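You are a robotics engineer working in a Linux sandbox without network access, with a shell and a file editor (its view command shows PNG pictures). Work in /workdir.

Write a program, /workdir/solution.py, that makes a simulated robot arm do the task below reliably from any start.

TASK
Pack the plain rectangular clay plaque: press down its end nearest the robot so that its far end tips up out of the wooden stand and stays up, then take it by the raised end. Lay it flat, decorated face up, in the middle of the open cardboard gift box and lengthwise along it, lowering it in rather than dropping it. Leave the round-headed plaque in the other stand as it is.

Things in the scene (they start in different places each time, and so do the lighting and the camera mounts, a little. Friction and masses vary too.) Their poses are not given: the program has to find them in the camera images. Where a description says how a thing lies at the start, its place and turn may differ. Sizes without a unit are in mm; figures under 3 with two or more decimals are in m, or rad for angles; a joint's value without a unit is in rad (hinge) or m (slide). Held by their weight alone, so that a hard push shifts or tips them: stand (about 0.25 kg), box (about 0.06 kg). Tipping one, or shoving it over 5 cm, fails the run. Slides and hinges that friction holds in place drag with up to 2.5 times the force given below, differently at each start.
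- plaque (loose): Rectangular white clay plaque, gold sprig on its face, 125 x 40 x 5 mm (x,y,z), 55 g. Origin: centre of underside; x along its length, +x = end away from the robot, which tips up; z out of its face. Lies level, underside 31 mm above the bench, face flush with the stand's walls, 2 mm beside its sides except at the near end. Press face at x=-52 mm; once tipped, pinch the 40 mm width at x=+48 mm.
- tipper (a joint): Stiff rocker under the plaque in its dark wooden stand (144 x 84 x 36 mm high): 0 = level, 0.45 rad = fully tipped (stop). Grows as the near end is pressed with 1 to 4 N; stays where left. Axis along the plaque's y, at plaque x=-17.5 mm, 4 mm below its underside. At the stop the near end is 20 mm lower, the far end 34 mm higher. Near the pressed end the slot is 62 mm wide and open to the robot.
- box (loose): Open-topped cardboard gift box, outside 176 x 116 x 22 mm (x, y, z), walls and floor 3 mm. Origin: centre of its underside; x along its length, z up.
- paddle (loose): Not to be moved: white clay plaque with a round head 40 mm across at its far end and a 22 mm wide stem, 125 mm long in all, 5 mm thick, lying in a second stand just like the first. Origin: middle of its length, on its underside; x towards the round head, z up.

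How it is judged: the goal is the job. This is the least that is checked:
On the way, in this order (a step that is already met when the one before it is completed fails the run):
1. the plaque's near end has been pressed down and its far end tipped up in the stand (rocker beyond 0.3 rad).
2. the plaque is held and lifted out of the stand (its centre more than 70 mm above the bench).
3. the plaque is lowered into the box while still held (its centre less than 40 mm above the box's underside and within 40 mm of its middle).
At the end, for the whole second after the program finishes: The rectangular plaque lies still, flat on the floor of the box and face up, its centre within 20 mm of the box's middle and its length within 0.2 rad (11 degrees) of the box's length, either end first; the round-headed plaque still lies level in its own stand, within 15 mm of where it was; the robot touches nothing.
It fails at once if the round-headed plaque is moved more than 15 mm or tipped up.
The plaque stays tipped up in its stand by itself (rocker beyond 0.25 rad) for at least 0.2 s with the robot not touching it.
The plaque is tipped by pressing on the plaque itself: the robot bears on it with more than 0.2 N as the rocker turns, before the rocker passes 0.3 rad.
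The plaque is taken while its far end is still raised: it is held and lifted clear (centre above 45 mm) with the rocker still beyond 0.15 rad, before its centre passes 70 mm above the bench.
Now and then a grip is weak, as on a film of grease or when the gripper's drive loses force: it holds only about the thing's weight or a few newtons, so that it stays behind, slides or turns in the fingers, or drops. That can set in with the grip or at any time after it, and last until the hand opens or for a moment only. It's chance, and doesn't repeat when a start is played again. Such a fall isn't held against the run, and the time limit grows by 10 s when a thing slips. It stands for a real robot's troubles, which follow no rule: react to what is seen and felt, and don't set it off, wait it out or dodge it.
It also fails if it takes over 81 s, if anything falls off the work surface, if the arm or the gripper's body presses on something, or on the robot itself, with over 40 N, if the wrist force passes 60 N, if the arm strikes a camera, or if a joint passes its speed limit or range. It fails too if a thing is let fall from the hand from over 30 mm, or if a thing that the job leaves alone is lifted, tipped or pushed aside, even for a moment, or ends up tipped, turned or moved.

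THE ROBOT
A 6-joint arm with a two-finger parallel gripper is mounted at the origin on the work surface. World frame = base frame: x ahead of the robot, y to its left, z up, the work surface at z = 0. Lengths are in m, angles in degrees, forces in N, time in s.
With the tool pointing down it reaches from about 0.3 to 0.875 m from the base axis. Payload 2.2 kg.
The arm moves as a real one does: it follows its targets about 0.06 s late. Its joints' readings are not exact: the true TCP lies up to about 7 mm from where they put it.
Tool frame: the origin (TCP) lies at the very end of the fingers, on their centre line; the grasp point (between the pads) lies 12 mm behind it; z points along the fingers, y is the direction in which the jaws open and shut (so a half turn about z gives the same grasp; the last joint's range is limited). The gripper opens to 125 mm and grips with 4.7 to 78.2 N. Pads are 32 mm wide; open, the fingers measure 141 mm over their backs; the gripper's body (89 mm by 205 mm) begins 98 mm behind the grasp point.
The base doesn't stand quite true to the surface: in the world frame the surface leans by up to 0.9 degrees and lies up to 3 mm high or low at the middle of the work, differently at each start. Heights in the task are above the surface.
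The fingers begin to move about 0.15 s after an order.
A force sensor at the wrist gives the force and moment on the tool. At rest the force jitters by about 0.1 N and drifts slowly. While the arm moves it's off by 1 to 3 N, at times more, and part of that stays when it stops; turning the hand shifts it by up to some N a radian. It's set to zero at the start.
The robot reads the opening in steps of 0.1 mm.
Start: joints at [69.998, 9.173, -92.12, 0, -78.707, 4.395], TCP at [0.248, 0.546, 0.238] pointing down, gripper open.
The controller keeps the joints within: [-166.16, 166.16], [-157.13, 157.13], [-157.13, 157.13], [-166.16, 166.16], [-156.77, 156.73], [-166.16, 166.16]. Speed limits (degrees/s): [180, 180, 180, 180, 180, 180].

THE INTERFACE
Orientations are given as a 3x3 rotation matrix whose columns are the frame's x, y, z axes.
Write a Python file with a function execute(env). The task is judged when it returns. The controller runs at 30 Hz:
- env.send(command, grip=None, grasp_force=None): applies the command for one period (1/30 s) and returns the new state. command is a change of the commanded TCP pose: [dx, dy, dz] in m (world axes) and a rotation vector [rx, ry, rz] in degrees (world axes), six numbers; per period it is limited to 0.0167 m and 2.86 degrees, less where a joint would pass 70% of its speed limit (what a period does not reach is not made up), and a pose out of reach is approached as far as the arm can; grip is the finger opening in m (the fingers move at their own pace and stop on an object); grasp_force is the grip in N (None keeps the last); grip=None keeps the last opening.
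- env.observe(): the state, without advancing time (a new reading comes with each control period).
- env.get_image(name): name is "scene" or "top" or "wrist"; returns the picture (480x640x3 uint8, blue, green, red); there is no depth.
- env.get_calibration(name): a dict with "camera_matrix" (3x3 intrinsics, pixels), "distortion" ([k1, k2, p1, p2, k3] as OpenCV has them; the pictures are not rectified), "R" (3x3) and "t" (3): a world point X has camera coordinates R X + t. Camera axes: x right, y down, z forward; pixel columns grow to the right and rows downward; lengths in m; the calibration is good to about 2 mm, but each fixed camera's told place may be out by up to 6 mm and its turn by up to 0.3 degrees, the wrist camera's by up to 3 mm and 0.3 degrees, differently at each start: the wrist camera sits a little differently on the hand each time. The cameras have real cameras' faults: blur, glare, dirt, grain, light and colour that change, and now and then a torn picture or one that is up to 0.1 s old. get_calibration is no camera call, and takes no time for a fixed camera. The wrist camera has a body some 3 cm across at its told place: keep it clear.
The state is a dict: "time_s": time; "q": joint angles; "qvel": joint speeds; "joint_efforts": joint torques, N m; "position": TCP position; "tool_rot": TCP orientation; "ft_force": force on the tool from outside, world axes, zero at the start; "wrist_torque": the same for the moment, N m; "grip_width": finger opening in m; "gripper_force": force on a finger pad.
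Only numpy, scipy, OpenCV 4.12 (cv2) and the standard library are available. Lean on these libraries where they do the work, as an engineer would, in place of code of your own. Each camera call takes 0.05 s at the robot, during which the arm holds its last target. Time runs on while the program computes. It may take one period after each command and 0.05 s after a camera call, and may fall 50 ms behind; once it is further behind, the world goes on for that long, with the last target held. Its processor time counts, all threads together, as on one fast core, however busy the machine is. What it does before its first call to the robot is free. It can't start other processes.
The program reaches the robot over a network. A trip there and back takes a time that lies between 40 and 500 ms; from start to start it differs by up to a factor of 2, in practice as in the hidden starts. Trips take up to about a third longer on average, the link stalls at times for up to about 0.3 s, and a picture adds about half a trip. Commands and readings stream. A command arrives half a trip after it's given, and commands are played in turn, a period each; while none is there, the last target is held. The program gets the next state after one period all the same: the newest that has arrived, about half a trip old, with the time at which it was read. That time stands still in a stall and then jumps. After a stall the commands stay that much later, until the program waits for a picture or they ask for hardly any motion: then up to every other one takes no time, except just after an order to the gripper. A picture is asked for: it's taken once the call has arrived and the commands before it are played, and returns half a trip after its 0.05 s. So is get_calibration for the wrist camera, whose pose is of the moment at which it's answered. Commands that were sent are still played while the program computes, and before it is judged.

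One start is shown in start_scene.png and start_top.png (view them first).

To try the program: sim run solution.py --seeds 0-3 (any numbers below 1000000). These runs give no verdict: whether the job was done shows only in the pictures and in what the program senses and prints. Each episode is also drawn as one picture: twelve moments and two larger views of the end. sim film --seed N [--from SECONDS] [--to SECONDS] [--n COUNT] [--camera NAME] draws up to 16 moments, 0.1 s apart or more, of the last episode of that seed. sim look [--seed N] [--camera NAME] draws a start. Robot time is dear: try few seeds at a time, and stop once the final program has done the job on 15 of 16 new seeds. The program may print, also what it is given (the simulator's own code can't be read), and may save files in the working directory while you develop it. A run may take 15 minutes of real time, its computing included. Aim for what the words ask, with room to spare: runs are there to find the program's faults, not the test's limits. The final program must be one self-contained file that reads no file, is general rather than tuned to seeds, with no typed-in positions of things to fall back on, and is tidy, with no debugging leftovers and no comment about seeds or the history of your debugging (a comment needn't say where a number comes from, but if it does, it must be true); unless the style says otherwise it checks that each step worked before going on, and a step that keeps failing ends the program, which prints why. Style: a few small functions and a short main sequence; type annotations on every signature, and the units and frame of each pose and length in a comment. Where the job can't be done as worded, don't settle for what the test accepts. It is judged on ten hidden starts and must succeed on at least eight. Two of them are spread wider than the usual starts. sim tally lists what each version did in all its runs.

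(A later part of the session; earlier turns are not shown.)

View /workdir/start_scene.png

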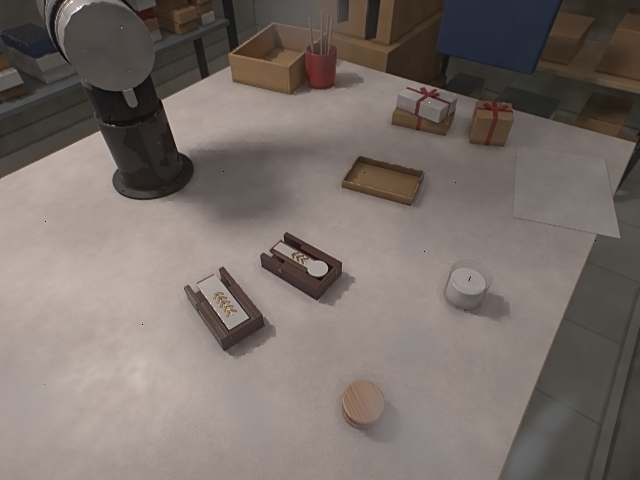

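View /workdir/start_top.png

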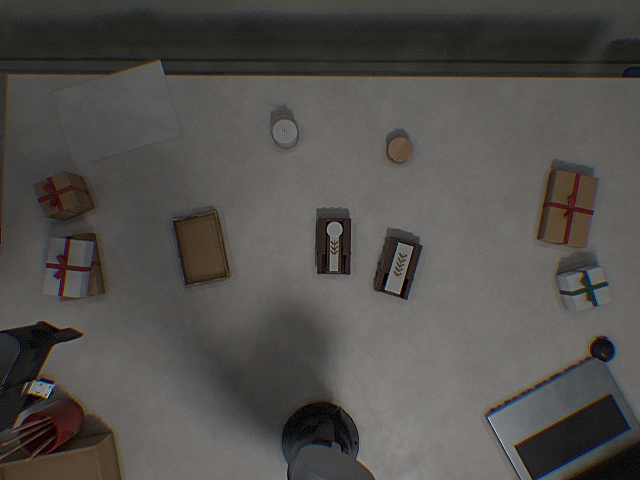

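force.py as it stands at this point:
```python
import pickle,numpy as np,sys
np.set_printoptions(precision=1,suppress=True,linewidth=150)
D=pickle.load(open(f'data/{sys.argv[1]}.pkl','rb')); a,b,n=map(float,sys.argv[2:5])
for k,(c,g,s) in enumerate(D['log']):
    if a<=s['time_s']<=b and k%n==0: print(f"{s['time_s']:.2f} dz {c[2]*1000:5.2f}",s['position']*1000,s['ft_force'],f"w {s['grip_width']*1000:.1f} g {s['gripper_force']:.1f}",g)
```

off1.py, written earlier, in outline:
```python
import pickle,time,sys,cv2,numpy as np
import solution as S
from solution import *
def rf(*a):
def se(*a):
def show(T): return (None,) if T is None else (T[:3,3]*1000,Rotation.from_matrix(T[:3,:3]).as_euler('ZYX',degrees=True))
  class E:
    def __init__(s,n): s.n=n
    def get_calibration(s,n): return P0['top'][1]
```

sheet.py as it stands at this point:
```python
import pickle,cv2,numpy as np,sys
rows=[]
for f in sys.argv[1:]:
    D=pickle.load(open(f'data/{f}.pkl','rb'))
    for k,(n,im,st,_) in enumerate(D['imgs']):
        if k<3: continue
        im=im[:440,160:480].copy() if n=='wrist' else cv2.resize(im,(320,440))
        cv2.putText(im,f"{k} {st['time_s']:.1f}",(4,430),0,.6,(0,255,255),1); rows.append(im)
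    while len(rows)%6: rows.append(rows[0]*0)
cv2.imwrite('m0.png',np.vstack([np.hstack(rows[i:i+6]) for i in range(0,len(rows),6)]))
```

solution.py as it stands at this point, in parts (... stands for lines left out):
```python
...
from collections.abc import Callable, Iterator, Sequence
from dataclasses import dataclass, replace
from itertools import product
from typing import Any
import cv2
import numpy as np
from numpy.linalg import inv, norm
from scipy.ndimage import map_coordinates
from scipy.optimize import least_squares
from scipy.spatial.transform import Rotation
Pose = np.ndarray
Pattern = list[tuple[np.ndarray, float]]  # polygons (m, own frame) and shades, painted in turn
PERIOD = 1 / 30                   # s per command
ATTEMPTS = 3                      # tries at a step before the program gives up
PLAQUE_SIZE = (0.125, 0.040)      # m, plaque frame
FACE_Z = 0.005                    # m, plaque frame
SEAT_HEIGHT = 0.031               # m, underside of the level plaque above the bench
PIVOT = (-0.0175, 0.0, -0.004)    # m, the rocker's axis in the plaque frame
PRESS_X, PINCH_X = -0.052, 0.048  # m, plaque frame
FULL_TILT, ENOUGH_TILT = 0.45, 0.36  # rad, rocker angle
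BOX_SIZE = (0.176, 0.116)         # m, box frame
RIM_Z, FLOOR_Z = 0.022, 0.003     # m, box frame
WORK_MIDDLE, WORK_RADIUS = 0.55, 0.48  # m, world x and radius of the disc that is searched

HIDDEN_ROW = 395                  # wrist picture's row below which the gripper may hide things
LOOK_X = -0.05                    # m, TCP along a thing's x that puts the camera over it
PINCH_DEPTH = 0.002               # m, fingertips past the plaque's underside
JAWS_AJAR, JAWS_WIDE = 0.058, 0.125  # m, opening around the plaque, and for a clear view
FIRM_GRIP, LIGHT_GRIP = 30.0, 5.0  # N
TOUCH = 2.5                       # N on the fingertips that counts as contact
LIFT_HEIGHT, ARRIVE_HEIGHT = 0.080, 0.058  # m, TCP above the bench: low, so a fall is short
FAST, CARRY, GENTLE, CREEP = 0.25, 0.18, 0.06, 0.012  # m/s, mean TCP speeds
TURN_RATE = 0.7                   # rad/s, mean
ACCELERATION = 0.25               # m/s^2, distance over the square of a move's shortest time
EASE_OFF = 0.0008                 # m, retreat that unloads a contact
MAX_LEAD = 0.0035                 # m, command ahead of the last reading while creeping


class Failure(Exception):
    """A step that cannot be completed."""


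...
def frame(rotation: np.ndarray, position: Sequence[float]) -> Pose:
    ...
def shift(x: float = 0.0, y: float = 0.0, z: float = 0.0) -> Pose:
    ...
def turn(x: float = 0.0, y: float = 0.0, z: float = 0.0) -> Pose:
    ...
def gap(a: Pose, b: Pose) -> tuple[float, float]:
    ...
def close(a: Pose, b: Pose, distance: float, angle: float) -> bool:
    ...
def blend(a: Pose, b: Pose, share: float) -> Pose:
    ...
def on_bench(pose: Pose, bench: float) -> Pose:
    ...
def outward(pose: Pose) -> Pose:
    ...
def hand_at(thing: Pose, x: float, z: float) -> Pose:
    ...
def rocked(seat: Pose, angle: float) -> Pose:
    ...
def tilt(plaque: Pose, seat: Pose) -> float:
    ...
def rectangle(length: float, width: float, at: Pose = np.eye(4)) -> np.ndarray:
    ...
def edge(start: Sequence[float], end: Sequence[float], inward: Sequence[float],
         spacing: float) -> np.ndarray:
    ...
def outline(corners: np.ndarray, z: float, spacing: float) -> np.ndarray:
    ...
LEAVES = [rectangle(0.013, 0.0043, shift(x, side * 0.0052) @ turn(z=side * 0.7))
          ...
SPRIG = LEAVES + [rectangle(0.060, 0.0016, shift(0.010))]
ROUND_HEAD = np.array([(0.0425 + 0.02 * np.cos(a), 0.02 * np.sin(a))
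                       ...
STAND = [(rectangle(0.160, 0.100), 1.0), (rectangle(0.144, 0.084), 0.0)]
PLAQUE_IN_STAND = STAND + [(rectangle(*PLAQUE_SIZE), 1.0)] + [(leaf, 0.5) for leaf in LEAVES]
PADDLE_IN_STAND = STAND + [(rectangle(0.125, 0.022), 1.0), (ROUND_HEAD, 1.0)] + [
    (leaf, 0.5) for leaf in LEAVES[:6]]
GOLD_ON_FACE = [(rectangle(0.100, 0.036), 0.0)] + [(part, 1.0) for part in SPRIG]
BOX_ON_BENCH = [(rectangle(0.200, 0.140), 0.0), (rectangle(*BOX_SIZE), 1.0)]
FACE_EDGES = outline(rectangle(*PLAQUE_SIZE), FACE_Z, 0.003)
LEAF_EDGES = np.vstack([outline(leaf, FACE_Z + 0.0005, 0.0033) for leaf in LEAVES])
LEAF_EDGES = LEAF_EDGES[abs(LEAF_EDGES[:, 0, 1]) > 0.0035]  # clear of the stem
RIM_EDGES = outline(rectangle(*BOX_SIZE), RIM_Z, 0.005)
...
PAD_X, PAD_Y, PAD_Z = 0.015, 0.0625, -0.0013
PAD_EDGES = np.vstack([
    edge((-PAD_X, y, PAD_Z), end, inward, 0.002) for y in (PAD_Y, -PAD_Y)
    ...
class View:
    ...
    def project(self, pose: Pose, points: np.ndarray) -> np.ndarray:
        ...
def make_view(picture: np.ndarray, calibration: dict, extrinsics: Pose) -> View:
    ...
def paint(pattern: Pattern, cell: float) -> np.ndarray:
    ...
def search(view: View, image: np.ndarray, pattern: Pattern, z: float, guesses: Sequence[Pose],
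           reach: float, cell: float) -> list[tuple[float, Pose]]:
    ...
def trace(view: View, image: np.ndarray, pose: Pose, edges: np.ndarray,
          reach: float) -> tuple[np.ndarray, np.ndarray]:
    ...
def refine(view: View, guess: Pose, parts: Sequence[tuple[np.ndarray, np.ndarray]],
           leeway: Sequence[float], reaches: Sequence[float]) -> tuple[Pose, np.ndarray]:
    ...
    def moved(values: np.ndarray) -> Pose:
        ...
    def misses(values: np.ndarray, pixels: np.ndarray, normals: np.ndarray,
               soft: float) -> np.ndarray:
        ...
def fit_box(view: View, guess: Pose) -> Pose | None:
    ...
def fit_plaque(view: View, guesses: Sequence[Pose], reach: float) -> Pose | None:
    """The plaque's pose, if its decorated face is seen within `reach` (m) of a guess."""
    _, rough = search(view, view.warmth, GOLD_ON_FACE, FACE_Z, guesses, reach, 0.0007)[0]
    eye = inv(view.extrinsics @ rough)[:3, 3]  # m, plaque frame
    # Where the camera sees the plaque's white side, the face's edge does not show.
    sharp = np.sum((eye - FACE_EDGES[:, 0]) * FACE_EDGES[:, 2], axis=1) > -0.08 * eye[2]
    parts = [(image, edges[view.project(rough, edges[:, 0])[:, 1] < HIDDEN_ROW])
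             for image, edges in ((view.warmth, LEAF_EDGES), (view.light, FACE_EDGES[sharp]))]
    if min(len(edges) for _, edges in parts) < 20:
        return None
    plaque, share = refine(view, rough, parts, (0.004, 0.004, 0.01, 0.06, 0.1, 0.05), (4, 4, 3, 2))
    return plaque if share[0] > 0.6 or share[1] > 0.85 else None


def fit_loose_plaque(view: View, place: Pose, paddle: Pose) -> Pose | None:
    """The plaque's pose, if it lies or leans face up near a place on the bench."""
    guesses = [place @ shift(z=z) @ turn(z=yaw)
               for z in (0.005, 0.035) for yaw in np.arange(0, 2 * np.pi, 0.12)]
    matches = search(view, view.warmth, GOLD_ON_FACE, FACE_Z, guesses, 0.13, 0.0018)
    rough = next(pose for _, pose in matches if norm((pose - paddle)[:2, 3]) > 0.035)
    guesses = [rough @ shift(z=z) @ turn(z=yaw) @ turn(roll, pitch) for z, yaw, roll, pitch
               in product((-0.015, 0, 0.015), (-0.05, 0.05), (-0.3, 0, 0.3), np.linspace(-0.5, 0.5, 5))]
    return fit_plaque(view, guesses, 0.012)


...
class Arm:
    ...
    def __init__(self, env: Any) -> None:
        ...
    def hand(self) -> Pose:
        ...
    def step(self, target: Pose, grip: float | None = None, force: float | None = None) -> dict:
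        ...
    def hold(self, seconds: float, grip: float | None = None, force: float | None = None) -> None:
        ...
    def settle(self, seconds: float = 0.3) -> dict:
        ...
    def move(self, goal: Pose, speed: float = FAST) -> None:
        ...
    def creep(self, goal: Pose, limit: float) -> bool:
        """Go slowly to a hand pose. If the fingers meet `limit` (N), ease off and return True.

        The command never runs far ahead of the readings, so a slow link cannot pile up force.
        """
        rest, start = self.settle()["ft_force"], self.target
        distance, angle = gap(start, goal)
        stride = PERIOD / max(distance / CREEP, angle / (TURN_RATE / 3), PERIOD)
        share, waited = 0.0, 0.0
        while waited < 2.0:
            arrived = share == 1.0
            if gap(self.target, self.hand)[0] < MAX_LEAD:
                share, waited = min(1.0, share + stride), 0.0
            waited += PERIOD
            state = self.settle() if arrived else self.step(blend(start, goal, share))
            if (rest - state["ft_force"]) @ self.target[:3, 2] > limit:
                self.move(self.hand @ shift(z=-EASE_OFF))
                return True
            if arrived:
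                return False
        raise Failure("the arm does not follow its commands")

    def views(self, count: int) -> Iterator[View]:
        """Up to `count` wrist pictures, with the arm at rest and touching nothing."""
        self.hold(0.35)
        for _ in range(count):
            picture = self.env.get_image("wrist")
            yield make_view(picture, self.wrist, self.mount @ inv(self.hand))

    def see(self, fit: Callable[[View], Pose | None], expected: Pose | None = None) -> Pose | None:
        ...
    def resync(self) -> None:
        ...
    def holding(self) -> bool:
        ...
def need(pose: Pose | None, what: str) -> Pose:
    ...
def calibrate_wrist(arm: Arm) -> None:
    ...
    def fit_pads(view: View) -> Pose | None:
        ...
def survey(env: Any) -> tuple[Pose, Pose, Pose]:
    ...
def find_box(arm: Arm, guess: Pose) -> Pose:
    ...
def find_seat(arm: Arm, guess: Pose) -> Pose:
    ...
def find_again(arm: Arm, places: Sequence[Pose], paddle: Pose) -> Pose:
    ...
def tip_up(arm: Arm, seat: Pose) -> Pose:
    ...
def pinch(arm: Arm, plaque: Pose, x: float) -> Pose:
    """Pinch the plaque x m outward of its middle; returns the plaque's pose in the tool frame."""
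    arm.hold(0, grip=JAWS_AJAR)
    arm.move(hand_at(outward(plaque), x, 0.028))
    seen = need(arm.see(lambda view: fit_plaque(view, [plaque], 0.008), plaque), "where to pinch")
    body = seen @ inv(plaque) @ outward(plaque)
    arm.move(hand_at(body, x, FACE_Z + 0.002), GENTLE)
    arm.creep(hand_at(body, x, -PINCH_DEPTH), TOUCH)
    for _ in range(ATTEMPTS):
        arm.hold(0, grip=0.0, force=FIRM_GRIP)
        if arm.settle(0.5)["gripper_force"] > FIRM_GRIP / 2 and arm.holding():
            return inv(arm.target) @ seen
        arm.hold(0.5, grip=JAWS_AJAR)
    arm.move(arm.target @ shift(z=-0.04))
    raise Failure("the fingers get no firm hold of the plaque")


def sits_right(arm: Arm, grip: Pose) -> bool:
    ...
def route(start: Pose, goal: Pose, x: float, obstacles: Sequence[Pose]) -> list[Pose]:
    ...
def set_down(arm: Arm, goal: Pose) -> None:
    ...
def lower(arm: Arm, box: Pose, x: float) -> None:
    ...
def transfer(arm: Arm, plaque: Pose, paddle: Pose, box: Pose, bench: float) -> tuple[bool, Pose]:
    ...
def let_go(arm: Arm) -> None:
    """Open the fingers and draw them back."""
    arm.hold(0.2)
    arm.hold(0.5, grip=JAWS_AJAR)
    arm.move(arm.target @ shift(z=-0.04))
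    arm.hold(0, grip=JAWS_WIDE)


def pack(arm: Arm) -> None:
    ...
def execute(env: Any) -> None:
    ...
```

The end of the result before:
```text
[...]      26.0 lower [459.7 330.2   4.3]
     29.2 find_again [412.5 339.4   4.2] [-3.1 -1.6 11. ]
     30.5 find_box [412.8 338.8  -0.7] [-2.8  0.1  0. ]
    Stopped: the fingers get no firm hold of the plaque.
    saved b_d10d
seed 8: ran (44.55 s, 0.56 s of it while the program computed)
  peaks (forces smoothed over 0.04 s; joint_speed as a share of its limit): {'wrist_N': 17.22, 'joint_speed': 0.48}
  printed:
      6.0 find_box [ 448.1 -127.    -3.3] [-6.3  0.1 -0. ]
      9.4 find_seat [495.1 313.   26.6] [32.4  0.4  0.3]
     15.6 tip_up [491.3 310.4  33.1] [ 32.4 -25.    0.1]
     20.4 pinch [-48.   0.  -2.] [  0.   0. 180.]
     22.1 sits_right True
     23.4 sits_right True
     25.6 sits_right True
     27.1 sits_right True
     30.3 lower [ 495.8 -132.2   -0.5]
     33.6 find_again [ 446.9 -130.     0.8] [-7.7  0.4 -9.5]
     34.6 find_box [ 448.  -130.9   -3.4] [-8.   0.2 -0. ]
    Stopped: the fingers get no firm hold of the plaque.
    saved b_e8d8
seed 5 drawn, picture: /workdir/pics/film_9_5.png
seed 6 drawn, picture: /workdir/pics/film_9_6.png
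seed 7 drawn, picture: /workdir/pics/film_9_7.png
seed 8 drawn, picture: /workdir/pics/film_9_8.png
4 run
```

```bash
cd /workdir; python3 force.py b_2148 27.5 31 2; echo; python3 force.py b_d10d 24.3 38.5 4; python3 sheet.py b_d10d b_e8d8
```

View /workdir/m0.png

```text
27.76 dz -0.40 [ 708.6 -246.7    6.1] [ 0.5 -0.4 -0.3] w 39.7 g 30.0 None
27.83 dz -0.40 [ 708.7 -246.6    6.1] [ 0.3 -0.2 -0.2] w 39.7 g 30.0 None
27.90 dz -0.40 [ 708.3 -246.5    5.7] [ 0.  -0.3 -0.7] w 39.7 g 30.0 None
27.97 dz -0.40 [ 708.6 -246.4    6. ] [ 0.3 -0.4 -0.4] w 39.7 g 30.0 None
28.03 dz -0.40 [ 708.8 -246.5    6.3] [ 0.3 -0.3 -0.2] w 39.7 g 30.0 None
28.08 dz  0.00 [ 708.9 -246.5    6.1] [ 0.4 -0.  -0.3] w 39.7 g 30.0 None
28.18 dz -0.40 [ 709.4 -246.7    5.9] [ 0.2 -0.1 -0.1] w 39.7 g 30.0 None
28.23 dz  0.00 [ 709.9 -246.8    5.7] [ 0.7 -0.3 -0.2] w 39.7 g 30.0 None
28.29 dz -0.40 [ 709.7 -246.7    4.7] [ 0.6 -0.3 -0.2] w 39.7 g 30.0 None
28.36 dz -0.40 [ 709.1 -246.6    3.3] [ 0.7 -0.4 -0.5] w 39.7 g 30.0 None
28.44 dz -0.40 [ 708.5 -246.4    2.3] [ 0.1  0.  -0.6] w 39.7 g 30.0 None
28.48 dz -0.40 [ 708.6 -246.4    2.2] [ 0.5 -0.3 -0.5] w 39.7 g 30.0 None
28.54 dz -0.40 [ 708.7 -246.5    2.1] [ 0.3 -0.2 -0.5] w 39.7 g 30.0 None
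28.64 dz -0.40 [ 709.1 -246.6    1.6] [ 0.5 -0.3 -0.2] w 39.7 g 30.0 None
28.69 dz -0.40 [ 709.1 -246.5    0.9] [ 0.5 -0.2 -0.7] w 39.7 g 30.0 None
28.74 dz  0.00 [ 708.8 -246.5    0.2] [ 0.2 -0.2 -0.7] w 39.7 g 30.0 None
28.81 dz  0.00 [ 708.8 -246.5   -0.7] [ 0.5 -0.3 -0.3] w 39.7 g 30.0 None
28.90 dz  0.00 [ 708.8 -246.5   -1.6] [0.  0.1 3.2] w 39.7 g 32.0 None
28.96 dz  0.00 [ 708.8 -246.5   -1.6] [-0.4  0.2  2.8] w 39.7 g 31.6 None
29.04 dz  0.00 [ 708.8 -246.5   -1.6] [-1.   0.3  4.4] w 39.7 g 32.1 None
29.32 dz  0.11 [ 708.8 -246.5   -1.7] [-1.3  0.5  6.3] w 39.7 g 32.8 None
29.37 dz  0.41 [ 708.8 -246.5   -1.7] [-1.5  0.5  6.2] w 39.7 g 32.8 None
29.41 dz  0.30 [ 708.8 -246.5   -1.7] [-1.4  0.5  6.3] w 39.7 g 32.8 None
29.48 dz  0.00 [ 708.8 -246.5   -1.7] [-1.4  0.5  6.2] w 39.7 g 32.8 None
29.54 dz  0.00 [ 708.8 -246.5   -1.7] [-1.4  0.5  6.2] w 39.7 g 32.8 None
29.64 dz  0.00 [ 708.8 -246.5   -1.7] [-1.3  0.6  6.2] w 39.7 g 32.8 None
29.70 dz  0.00 [ 708.8 -246.5   -1.7] [-1.5  0.5  6.2] w 39.7 g 32.8 None
29.77 dz  0.00 [ 708.8 -246.5   -1.7] [-1.4  0.4  6.2] w 39.7 g 32.8 None
29.84 dz  0.00 [ 708.8 -246.5   -1.7] [-1.4  0.5  6.3] w 39.7 g 32.8 None
29.91 dz  0.00 [ 708.8 -246.5   -1.7] [-1.4  0.6  6.3] w 39.7 g 32.8 None
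29.98 dz  0.00 [ 708.8 -246.5   -1.7] [-1.3  0.5  6.2] w 39.7 g 32.8 None
30.01 dz  0.00 [ 708.8 -246.5   -1.7] [-1.4  0.5  6.3] w 39.7 g 32.8 None
30.07 dz  0.00 [ 708.8 -246.5   -1.7] [-1.4  0.5  6.2] w 39.7 g 32.8 None
30.14 dz  0.00 [ 709.6 -247.4   -1.5] [ 1.3 -2.   3.7] w 45.7 g 1.7 None
30.24 dz  0.00 [ 709.4 -247.4   -1.5] [ 0.1 -2.2  5.2] w 56.5 g 2.5 None
30.30 dz  2.00 [ 709.5 -247.2   -1.5] [ 0.4 -2.1  4.9] w 57.5 g 2.4 None
30.38 dz  4.14 [ 709.5 -247.4   -1.5] [ 0.7 -1.8  4. ] w 57.9 g 2.0 None
30.44 dz  5.18 [ 709.4 -247.1   -1.5] [ 0.6 -1.5  3.5] w 57.9 g 1.7 None
30.51 dz  4.82 [ 709.3 -246.9   -1.5] [ 1.1 -1.2  2.8] w 57.9 g 1.4 None
30.57 dz  3.18 [ 708.7 -246.6   -1.4] [ 1.6 -0.8  0.2] w 58.0 g 0.2 None
30.62 dz  0.68 [ 706.2 -245.5   -0.7] [-0.1 -0.2 -2. ] w 58.0 g 0.0 None
30.70 dz  0.43 [ 704.  -244.8    6.2] [-0.7  0.8 -3.3] w 58.0 g 0.0 None
30.77 dz  2.09 [ 705.8 -245.4   18.6] [-0.1 -0.7 -1.6] w 58.0 g 0.0 None
30.84 dz  3.56 [ 709.7 -246.4   33.7] [ 1.2 -0.4  1.2] w 58.0 g 0.0 None
30.84 dz  4.72 [ 709.7 -246.4   33.7] [ 1.2 -0.4  1.2] w 58.0 g 0.0 None
30.98 dz  5.46 [ 711.9 -247.1   43.5] [ 1.3 -0.8  1.7] w 58.0 g 0.0 None

24.43 dz -0.22 [459.  329.8  22.9] [-0.3 -1.  -0.9] w 39.7 g 30.0 None
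24.57 dz  0.00 [458.8 329.6  12.7] [-0.5 -0.7 -1.6] w 39.7 g 30.0 None
24.70 dz  0.00 [458.8 329.6   9.5] [-0.2 -0.8 -1.3] w 39.7 g 30.0 None
25.06 dz -0.40 [459.2 329.9   9.9] [-0.3 -0.8 -0.9] w 39.7 g 30.0 None
25.19 dz -0.40 [459.4 330.1  10.2] [-0.  -0.6 -0.8] w 39.7 g 30.0 None
25.32 dz -0.40 [459.8 330.4  10. ] [-0.1 -0.7 -0.9] w 39.7 g 30.0 None
25.45 dz -0.40 [460.  330.5   8.7] [ 0.3 -0.7 -0.8] w 39.7 g 30.0 None
25.58 dz -0.40 [459.3 330.    6.5] [ 0.  -0.6 -0.6] w 39.7 g 30.0 None
25.72 dz -0.40 [459.4 330.2   5.7] [-0.  -0.5 -0.6] w 39.7 g 30.0 None
25.86 dz  0.25 [459.6 330.2   4.4] [-1.2 -1.2  2.5] w 39.7 g 31.7 None
25.99 dz  0.68 [459.6 330.2   4.3] [-3.6 -2.6 13.5] w 39.7 g 38.5 None
26.07 dz  0.00 [459.7 330.2   4.2] [-4.9 -3.3 18.6] w 39.6 g 41.5 None
26.24 dz  0.00 [459.6 330.2   4.4] [-1.8 -1.6  5.6] w 39.7 g 33.9 None
26.38 dz  0.00 [459.6 330.2   4.4] [-0.8 -1.1  1.8] w 39.7 g 31.6 None
26.52 dz  0.00 [459.6 330.2   4.4] [-0.3 -0.7  1.3] w 39.7 g 31.2 None
26.65 dz  0.00 [459.2 329.7   4.5] [-0.4 -2.1  1.9] w 47.3 g 1.0 None
26.76 dz  0.00 [459.2 330.    4.6] [-0.1 -0.4 -0.4] w 56.9 g 0.0 None
26.92 dz  4.14 [459.2 330.    4.8] [-0.1 -0.5 -0.5] w 57.9 g 0.0 None
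27.03 dz  4.82 [459.2 330.1   4.8] [-0.1 -0.6 -0.4] w 58.0 g 0.0 None
27.18 dz  0.68 [457.  328.2   8.5] [-0.7 -1.5 -2.7] w 58.0 g 0.0 None
27.31 dz  2.02 [458.6 329.6  29.8] [ 0.2 -0.8 -0.7] w 58.0 g 0.0 None
27.43 dz  4.58 [461.8 332.3  47.5] [ 0.2 -0.2  1.5] w 58.0 g 0.0 None
27.58 dz  5.54 [457.5 330.1  47.1] [ 1.9 -1.1 -2.6] w 59.1 g 0.0 None
27.72 dz  4.58 [439.4 330.9  58.8] [ 0.6 -0.5 -1.1] w 87.9 g 0.0 None
27.86 dz  2.02 [410.6 334.7  82.4] [ 0.3 -0.6 -0.3] w 120.7 g 0.0 None
27.98 dz  0.00 [384.4 338.  103.4] [-0.9 -1.1 -0.8] w 124.7 g 0.0 None
28.10 dz  0.00 [368.3 340.7 117.1] [-2.1  0.3  1.3] w 125.0 g 0.0 None
28.23 dz  0.00 [361.1 340.6 120.8] [-1.5  0.3  0.4] w 125.0 g 0.0 None
29.35 dz  0.00 [361.4 339.1 119. ] [-0.1 -0.5 -0.4] w 125.0 g 0.0 None
29.51 dz  0.00 [361.4 339.1 119.1] [-0.  -0.5 -0.4] w 125.0 g 0.0 None
29.64 dz  0.00 [361.5 339.1 119.1] [-0.2 -0.5 -0.5] w 125.0 g 0.0 None
29.77 dz  0.00 [361.5 339.1 119.1] [-0.1 -0.6 -0.5] w 125.0 g 0.0 None
30.55 dz -0.60 [361.5 339.1 119.1] [-0.1 -0.5 -0.4] w 125.0 g 0.0 None
30.68 dz -4.90 [361.5 339.1 119.1] [-0.1 -0.5 -0.4] w 125.0 g 0.0 None
30.83 dz -7.13 [361.7 339.2 119.1] [-1.  -0.9 -0.2] w 125.0 g 0.0 None
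30.97 dz -6.36 [370.1 342.1 112.3] [-0.4  0.2  1.4] w 111.9 g 0.0 None
31.11 dz -2.91 [383.9 339.1  85.4] [ 0.  -1.2  0.1] w 74.8 g 0.0 None
31.24 dz  0.00 [399.3 335.5  56.1] [-0.6 -0.9 -1.2] w 59.1 g 0.0 None
31.37 dz  0.00 [409.3 332.3  36. ] [ 0.5 -1.4 -1.8] w 58.0 g 0.0 None
31.50 dz  0.00 [411.9 332.   31. ] [-0.5 -0.9 -0.9] w 58.0 g 0.0 None
32.30 dz -1.72 [411.8 334.4  32.1] [-0.  -0.4 -0.2] w 58.0 g 0.0 None
32.43 dz -3.03 [411.6 334.3  32. ] [-0.2 -0.6 -0.6] w 58.0 g 0.0 None
32.58 dz -1.72 [411.5 335.2  30.2] [-0.8 -0.9  0.1] w 58.0 g 0.0 None
32.71 dz  0.00 [411.8 337.1  19.4] [-0.2 -0.3 -0.2] w 58.0 g 0.0 None
32.81 dz  0.00 [411.4 338.5   9.7] [ 0.2 -0.4 -1.5] w 58.0 g 0.0 None
32.97 dz  0.00 [412.  339.1   8.2] [-5.3 -5.7 23.5] w 58.0 g 12.0 None
33.32 dz -0.40 [412.  339.1   8.2] [-4.8 -5.6 20.1] w 58.0 g 10.2 None
33.45 dz  0.00 [412.  339.1   8.2] [-4.7 -5.6 19.9] w 58.0 g 10.2 None
33.59 dz  0.29 [412.  339.1   8.1] [-6.3 -6.5 28. ] w 58.0 g 14.2 None
33.72 dz  0.80 [412.  339.1   8.1] [-6.5 -6.4 28.9] w 58.0 g 14.7 None
33.86 dz  0.00 [412.  339.1   8.1] [-6.2 -6.4 26.7] w 58.0 g 13.6 None
33.96 dz  0.00 [411.9 339.1   8.4] [-1.9 -3.1  7.6] w 58.0 g 4.1 None
34.11 dz  0.00 [412.  339.    8.5] [-1.3 -2.8  5. ] w 57.6 g 2.5 None
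34.25 dz  0.00 [411.6 339.    8. ] [-0.5 -1.9 -0.2] w 28.1 g 0.0 None
34.61 dz  0.00 [412.3 339.5   9. ] [-0.  -0.9 -0.3] w 0.4 g 0.1 None
34.73 dz  0.00 [412.4 339.6   9.1] [-0.  -0.6 -0.5] w 0.4 g 0.0 None
34.87 dz  0.00 [412.1 339.4   9. ] [-0.2 -0.6 -0.6] w 0.4 g 0.0 None
35.01 dz  0.00 [412.  339.3   8.9] [-0.1 -0.6 -0.5] w 23.8 g 0.0 None
35.14 dz  0.00 [412.  339.3   8.9] [-0.1 -0.6 -0.5] w 53.9 g 0.0 None
35.26 dz  0.00 [411.9 339.3   8.9] [-0.1 -0.7 -0.5] w 57.6 g 0.0 None
35.41 dz  0.00 [411.9 339.3   8.9] [-0.2 -0.9 -0.5] w 58.0 g 0.0 None
35.54 dz  0.00 [411.9 339.3   8.9] [-0.2 -0.7 -0.5] w 43.0 g 0.0 None
35.90 dz  0.00 [412.  339.3   8.9] [-0.1 -0.6 -0.4] w 0.4 g 0.2 0.058
36.07 dz  0.00 [412.  339.3   8.9] [-0.1 -0.7 -0.4] w 0.4 g 0.1 None
36.20 dz  0.00 [412.  339.3   8.9] [-0.1 -0.7 -0.3] w 0.4 g 0.1 None
36.33 dz  0.00 [411.9 339.2   8.9] [-0.1 -0.7 -0.6] w 17.5 g 0.0 None
36.46 dz  0.00 [411.9 339.3   8.9] [-0.2 -0.8 -0.6] w 49.6 g 0.0 0.0
36.59 dz  0.00 [412.  339.3   8.9] [-0.2 -0.7 -0.5] w 57.5 g 0.0 None
36.72 dz  0.00 [411.9 339.2   8.9] [-0.2 -0.8 -0.6] w 57.9 g 0.0 None
36.86 dz  0.00 [411.9 339.2   8.9] [-0.1 -0.7 -0.4] w 50.3 g 0.0 None
36.99 dz  0.00 [412.  339.3   8.9] [-0.1 -0.7 -0.5] w 16.8 g 0.0 None
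37.33 dz  0.00 [412.  339.3   8.9] [-0.1 -0.7 -0.4] w 0.4 g 0.1 None
37.48 dz  0.00 [412.  339.3   8.9] [ 0.  -0.7 -0.4] w 0.4 g 0.1 None
37.61 dz  0.00 [411.9 339.2   8.9] [-0.1 -0.8 -0.6] w 6.4 g 0.0 None
37.75 dz  0.00 [412.  339.3   8.9] [ 0.1 -0.7 -0.4] w 41.6 g 0.0 None
37.88 dz  4.10 [411.9 339.2   8.9] [-0.2 -0.8 -0.5] w 56.8 g 0.0 None
38.00 dz  4.78 [411.9 339.2   8.9] [-0.1 -0.7 -0.7] w 57.9 g 0.0 None
38.16 dz  0.68 [409.2 337.   17.8] [-0.7 -0.4 -1.8] w 58.0 g 0.0 None
```

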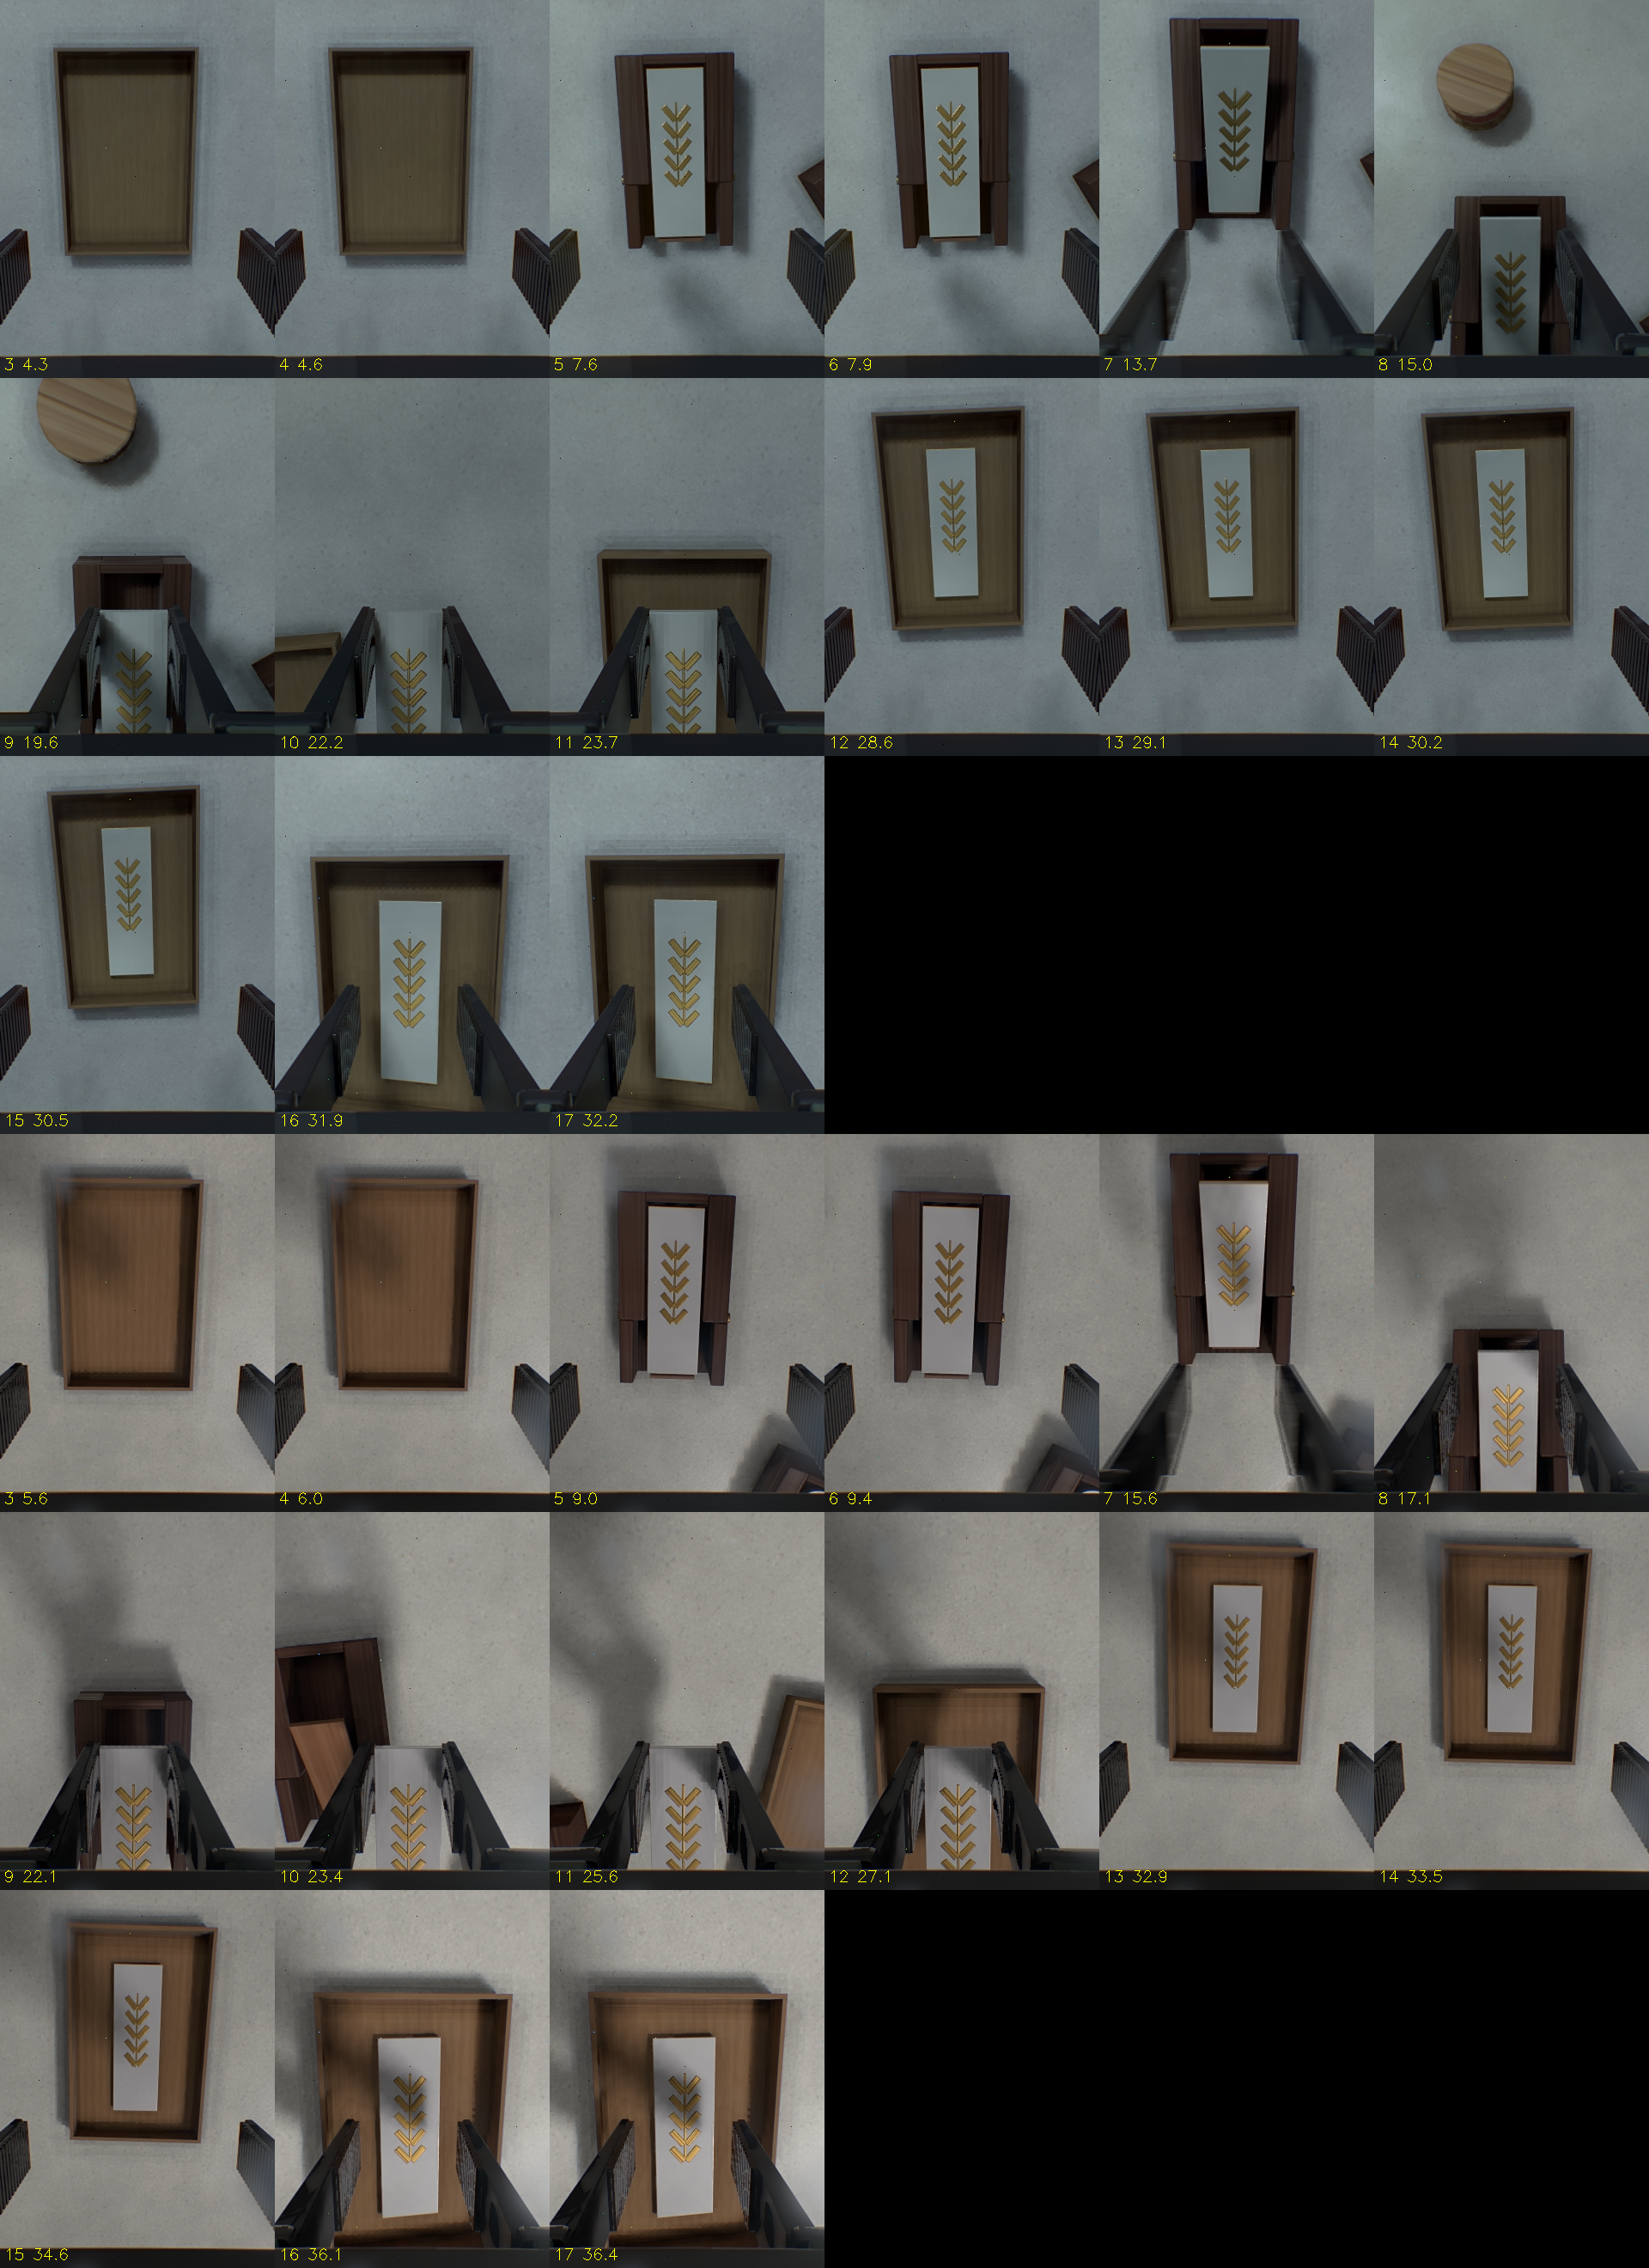

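```bash
cd /workdir; python3 - <<'E'
s=open('solution.py').read()
s=s.replace('''    guesses = [rough @ shift(z=z) @ turn(z=yaw) @ turn(roll, pitch) for z, yaw, roll, pitch
               in product((-0.015, 0, 0.015), (-0.05, 0.05), (-0.3, 0, 0.3), np.linspace(-0.5, 0.5, 5))]
''','''    guesses = [rough @ shift(z=z) @ turn(z=yaw) @ turn(y=pitch) for z, yaw, pitch
               in product((-0.015, 0, 0.015), (-0.06, 0, 0.06), np.linspace(-0.6, 0.6, 7))]
''')
s=s.replace("(0.004, 0.004, 0.01, 0.06, 0.1, 0.05), (4, 4, 3, 2))","(0.01, 0.01, 0.03, 0.2, 0.3, 0.1), (4, 4, 3, 2))")
a=s.index("        rest, start = self.settle()"); b=s.index("    def views(")
s=s[:a]+'''        rest, start = self.settle()["ft_force"], self.target
        distance, angle = gap(start, goal)
        stride = PERIOD / max(distance / CREEP, angle / (TURN_RATE / 3), PERIOD)
        share, arrived = 0.0, False
        while not arrived:
            arrived = share == 1.0
            ahead = gap(self.target, self.hand)[0] > MAX_LEAD
            share = min(1.0, share + (stride / 6 if ahead else stride))
            state = self.settle() if arrived else self.step(blend(start, goal, share))
            if (rest - state["ft_force"]) @ self.target[:3, 2] > limit:
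                contact = self.hand
                self.move(contact @ shift(z=-0.003))  # far enough to overcome the joints' friction
                self.hold(0.2)
                self.move(contact @ shift(z=-EASE_OFF))
                return True
        return False

'''+s[b:]
s=s.replace("EASE_OFF = 0.0008                 # m, retreat that unloads a contact","EASE_OFF = 0.001                  # m, clearance left after feeling a contact")
s=s.replace("MAX_LEAD = 0.0035 ","MAX_LEAD = 0.003  ").replace("0.25, 0.18, 0.06, 0.012","0.25, 0.18, 0.06, 0.010")
s=s.replace("PINCH_DEPTH = 0.002               # m, fingertips past the plaque's underside","PINCH_DEPTH = 0.0015              # m, fingertips past the plaque's underside")
s=s.replace("arm.move(hand_at(body, x, FACE_Z + 0.002), GENTLE)","arm.move(hand_at(body, x, FACE_Z + 0.003), GENTLE)")
s=s.replace('''    arm.hold(0.2)
    arm.hold(0.5, grip=JAWS_AJAR)
    arm.move(arm.target @ shift(z=-0.04))
''','''    arm.hold(0.2)
    arm.hold(0.4, grip=PLAQUE_SIZE[1] + 0.006)  # barely at first, so as not to drag the box
    arm.move(arm.target @ shift(z=-0.004))
    arm.hold(0.3, grip=JAWS_AJAR)
    arm.move(arm.target @ shift(z=-0.04))
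''')
open('solution.py','w').write(s)
E
cat > off3.py <<'E'
from off1 import *
for f in ('a_160c','a_5ad8','a_c6e9','b_a33c','b_2148','b_d10d','b_e8d8'):
    D=pickle.load(open(f'data/{f}.pkl','rb')); I=D['imgs']
    v=make_view(I[1][1],W,M); T,sh=refine(v,np.eye(4),[(v.light,PAD_EDGES)],(0.004,0.004,0.004,0,0,0),(14,8,4,2)); Mm=M@T
    class E:
        def get_calibration(s,n): return [c for k,c,_ in D['cals'] if k=='top'][0]
        def get_image(s,n): return I[0][1]
    seat0,pad,box0=survey(E()); print(f)
    V=lambda k: make_view(I[k][1],W,Mm@inv(hand(I[k][2])))
    box=fit_box(V(3),box0)
    seat=fit_plaque(V(5),[seat0@turn(z=y) for y in np.linspace(-.15,.15,7)],.03); print('   seat',*show(seat),rf.last[1])
    p=rocked(seat,.45)
    for k in (7,8):
        q=fit_plaque(V(k),[p],.012); print('   tip',*show(inv(p)@q),rf.last[1],round(se.all[-1][0][0],2))
    q=fit_loose_plaque(V(7),on_bench(seat,seat[2,3]-.031)@shift(.03,.02),pad); print('   tip/loose',*show(inv(p)@q),rf.last[1],round(se.all[-2][0][0],2))
    g=inv(hand_at(np.eye(4),.048,-.002))
    for k in range(9,len(I)):
        if abs(I[k][2]['grip_width']-.04)<.002:
            p=hand(I[k][2])@g; q=fit_plaque(V(k),[p],.015); print('   hand',*show(None if q is None else inv(p)@q),rf.last[1],round(se.all[-1][0][0],2))
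        else:
            q=fit_loose_plaque(V(k),box,pad); print('   loose',*show(None if q is None else inv(box)@q),rf.last[1],round(se.all[-2][0][0],2))
    print('   negative',fit_loose_plaque(V(3),box,pad) is None,rf.last[1],round(se.all[-2][0][0],2))
E
python3 off3.py
```

```text
a_160c
   seat [582.96 260.9   28.73] [-17.85   0.37  -0.02] [1. 1.]
   tip [-0.76 -0.03 -0.17] [-0.04 -0.18 -0.39] [1. 1.] 0.93
   tip [ 0.27 -1.37 -1.38] [-0.05 -1.52  0.48] [1. 1.] 0.87
   tip/loose [-0.79 -0.03 -0.2 ] [-0.04 -0.17 -0.39] [1. 1.] 0.92
   hand [ 0.22  0.2  -0.01] [-0.13 -0.66  0.09] [1.  0.7] 0.92
   hand [ 0.21  0.21 -0.02] [-0.14 -0.69  0.09] [1.   0.72] 0.92
   hand [-0.33  0.25 -0.8 ] [-0.18 -0.42 -0.64] [1.   0.63] 0.91
   hand [-0.3   0.24 -0.78] [-0.17 -0.45 -0.77] [1.   0.61] 0.91
   loose [0.07 7.23 2.52] [1.3  0.21 1.03] [1. 1.] 0.96
   loose [0.52 7.47 3.24] [1.28 0.08 1.01] [1. 1.] 0.93
   loose [0.52 7.47 3.19] [1.29 0.17 1.08] [1. 1.] 0.94
   loose [0.52 7.48 3.19] [1.3  0.17 1.12] [1. 1.] 0.93
   negative True [0.26 0.62] 0.43
a_5ad8
   seat [ 416.04 -202.03   22.27] [-5.89 -0.45  0.86] [1. 1.]
   tip [-1.45 -0.16  0.13] [-0.09 -0.16 -0.63] [1. 1.] 0.94
   tip [-0.69 -1.17 -0.57] [ 0.04 -0.94 -0.78] [1. 1.] 0.89
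   tip/loose [-1.47 -0.17  0.1 ] [-0.09 -0.15 -0.66] [1. 1.] 0.9
   hand [-0.59 -0.16 -1.49] [ 0.45 -1.46 -0.94] [1.  0.7] 0.88
   hand [-0.76 -0.17 -1.66] [ 0.47 -1.13 -0.71] [1.   0.76] 0.9
   loose [-1.93  4.1   2.1 ] [ 2.34 -0.41  0.43] [1. 1.] 0.89
   loose [-1.9   4.14  2.19] [ 2.35 -0.42  0.52] [1. 1.] 0.9
   loose [-1.92  4.13  2.15] [ 2.35 -0.4   0.43] [1. 1.] 0.9
   loose [-1.91  4.14  2.15] [ 2.35 -0.4   0.45] [1. 1.] 0.9
   negative True [0.26 0.69] 0.44
a_c6e9
   seat [663.88 236.88  27.3 ] [-8.73  0.75  0.54] [1. 1.]
   tip [-1.72  0.09  0.2 ] [ 0.52  0.37 -1.06] [1. 1.] 0.93
   tip [-1.48 -1.96 -0.01] [ 0.71 -0.4  -1.03] [1. 1.] 0.91
   tip/loose [-1.74  0.09  0.17] [ 0.52  0.39 -1.08] [1. 1.] 0.92
   hand [-0.73 -0.05 -2.39] [ 0.06 -1.12 -1.4 ] [1.   0.83] 0.86
   hand [-1.25  0.24 -3.1 ] [-0.04 -0.95  0.82] [1.   0.98] 0.85
   loose [ 2.28 -3.71  2.86] [-2.25  1.27 -0.22] [1. 1.] 0.94
   loose [ 2.31 -3.67  2.91] [-2.24  1.26 -0.21] [1. 1.] 0.94
   loose [ 2.32 -3.66  2.9 ] [-2.25  1.26 -0.08] [1. 1.] 0.94
   loose [ 2.32 -3.66  2.91] [-2.25  1.26 -0.07] [1. 1.] 0.94
   negative True [0.27 0.25] 0.47
b_a33c
   seat [436.96 -56.02  25.53] [-8.22  0.02  0.42] [1. 1.]
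   tip [-0.69 -0.44  0.08] [-0.09  0.17 -0.5 ] [0.93 1.  ] 0.92
   tip [-0.5  -1.58 -1.04] [-0.04 -1.09  0.32] [1. 1.] 0.86
   tip/loose [-0.71 -0.45  0.05] [-0.09  0.17 -0.5 ] [0.93 1.  ] 0.89
   hand [ 0.2   0.03 -0.04] [ 0.11  0.63 -0.73] [1.   0.78] 0.85
   hand [-1.22  0.31 -1.94] [-0.39  1.6  -0.5 ] [1.   0.54] 0.86
   hand [-0.34  0.03 -0.72] [ 0.06  0.89 -1.66] [1.   0.78] 0.86
   loose [0.23 6.55 2.28] [ 2.16 -0.3   1.32] [1. 1.] 0.93
   loose [0.49 6.52 2.55] [ 2.16 -0.31  1.02] [1. 1.] 0.92
   loose [0.34 6.58 2.34] [ 2.17 -0.3   1.  ] [1. 1.] 0.93
   loose [0.35 6.59 2.32] [ 2.16 -0.27  1.01] [1. 1.] 0.93
   negative True [0.21 0.33] 0.44
b_2148
   seat [546.85  97.15  29.28] [-2.02  0.87  0.16] [1. 1.]
   tip [-2.24 -0.41 -1.17] [ 0.13  1.16 -1.33] [1.   0.99] 0.93
   tip [-2.15 -1.72 -1.27] [ 0.31  0.69 -0.08] [1. 1.] 0.92
   tip/loose [-2.27 -0.41 -1.22] [ 0.13  1.17 -1.22] [1. 1.] 0.9
   hand [-0.25 -0.08 -0.24] [ 0.26  0.09 -1.62] [0.98 0.76] 0.91
   hand [-3.02  0.41 -4.35] [-0.56  1.06  1.81] [1.   0.54] 0.91
   hand [0.54 0.25 0.2 ] [ 0.33 -1.14  2.89] [0.98 0.8 ] 0.91
   loose [1.4  7.25 2.88] [2.1  0.89 0.61] [0.99 1.  ] 0.91
   loose [1.53 7.24 3.22] [2.08 0.81 0.58] [1. 1.] 0.91
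   loose [1.36 7.34 2.87] [2.08 0.9  0.28] [1. 1.] 0.9
   loose [1.35 7.34 2.85] [2.08 0.84 0.34] [1. 1.] 0.9
   negative True [0.29 0.44] 0.49
b_d10d
   seat [594.35 -69.12  27.45] [-21.27   0.39   0.35] [0.97 1.  ]
   tip [-2.04 -0.4  -0.23] [-0.15 -0.04  0.12] [1. 1.] 0.93
   tip [-0.93 -2.13 -0.2 ] [-0.01 -0.38 -0.09] [1. 1.] 0.92
   tip/loose [-1.83 -0.39 -0.01] [-0.14 -0.02  0.2 ] [1.   0.88] 0.91
   hand [-0.11  0.11 -0.63] [0.34 0.28 0.57] [1.  0.8] 0.89
   hand [-2.08 -0.05 -3.55] [0.28 0.99 1.22] [1.   0.57] 0.89
   hand [-1.42  0.05 -2.54] [0.18 0.84 1.14] [1.   0.89] 0.91
   loose [1.04 4.38 3.96] [ 2.13 -0.05  0.28] [1. 1.] 0.88
   loose [0.67 4.36 3.75] [ 2.15 -0.    0.01] [1. 1.] 0.9
   loose [0.7  4.43 3.79] [ 2.15 -0.03  0.2 ] [1. 1.] 0.91
   loose [0.69 4.42 3.77] [ 2.15 -0.02  0.16] [1. 1.] 0.9
   loose [0.25 4.38 3.33] [2.32 0.65 0.4 ] [0.97 1.  ] 0.89
   loose [0.89 4.38 3.61] [2.28 0.6  0.37] [0.97 1.  ] 0.87
   negative True [0.31 0.22] 0.55
b_e8d8
   seat [495.1  312.72  26.51] [32.38  0.47  0.45] [1. 1.]
   tip [-1.27  0.13 -0.18] [ 0.2   0.35 -0.3 ] [1. 1.] 0.94
   tip [-0.24 -0.48 -0.49] [ 0.25 -0.66 -0.69] [1. 1.] 0.91
   tip/loose [-1.11  0.11 -0.  ] [ 0.2   0.38 -0.49] [0.99 0.88] 0.93
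   hand [-1.36 -0.3  -0.75] [-0.04  1.55 -1.55] [1.  0.8] 0.91
   hand [-4.64 -0.61 -5.4 ] [ 0.8   3.33 -2.35] [1.   0.46] 0.91
   hand [-2.73 -0.45 -3.3 ] [ 0.4   1.63 -1.02] [1.   0.59] 0.92
   hand [-0.93 -0.21 -0.93] [-0.06  0.62  0.22] [0.98 0.8 ] 0.92
   loose [-0.98 -2.58  2.79] [-1.21  0.35  0.68] [1. 1.] 0.9
   loose [-0.91 -2.64  2.94] [-1.22  0.33  0.06] [1. 1.] 0.9
   loose [-1.05 -2.6   2.8 ] [-1.2   0.24  0.29] [1. 1.] 0.9
   loose [-1.76 -3.93  2.23] [-1.34  1.29 -0.  ] [1. 1.] 0.89
   loose [-1.68 -3.94  2.12] [-1.34  1.26 -0.08] [1. 1.] 0.9
   negative True [0.3  0.26] 0.44
```

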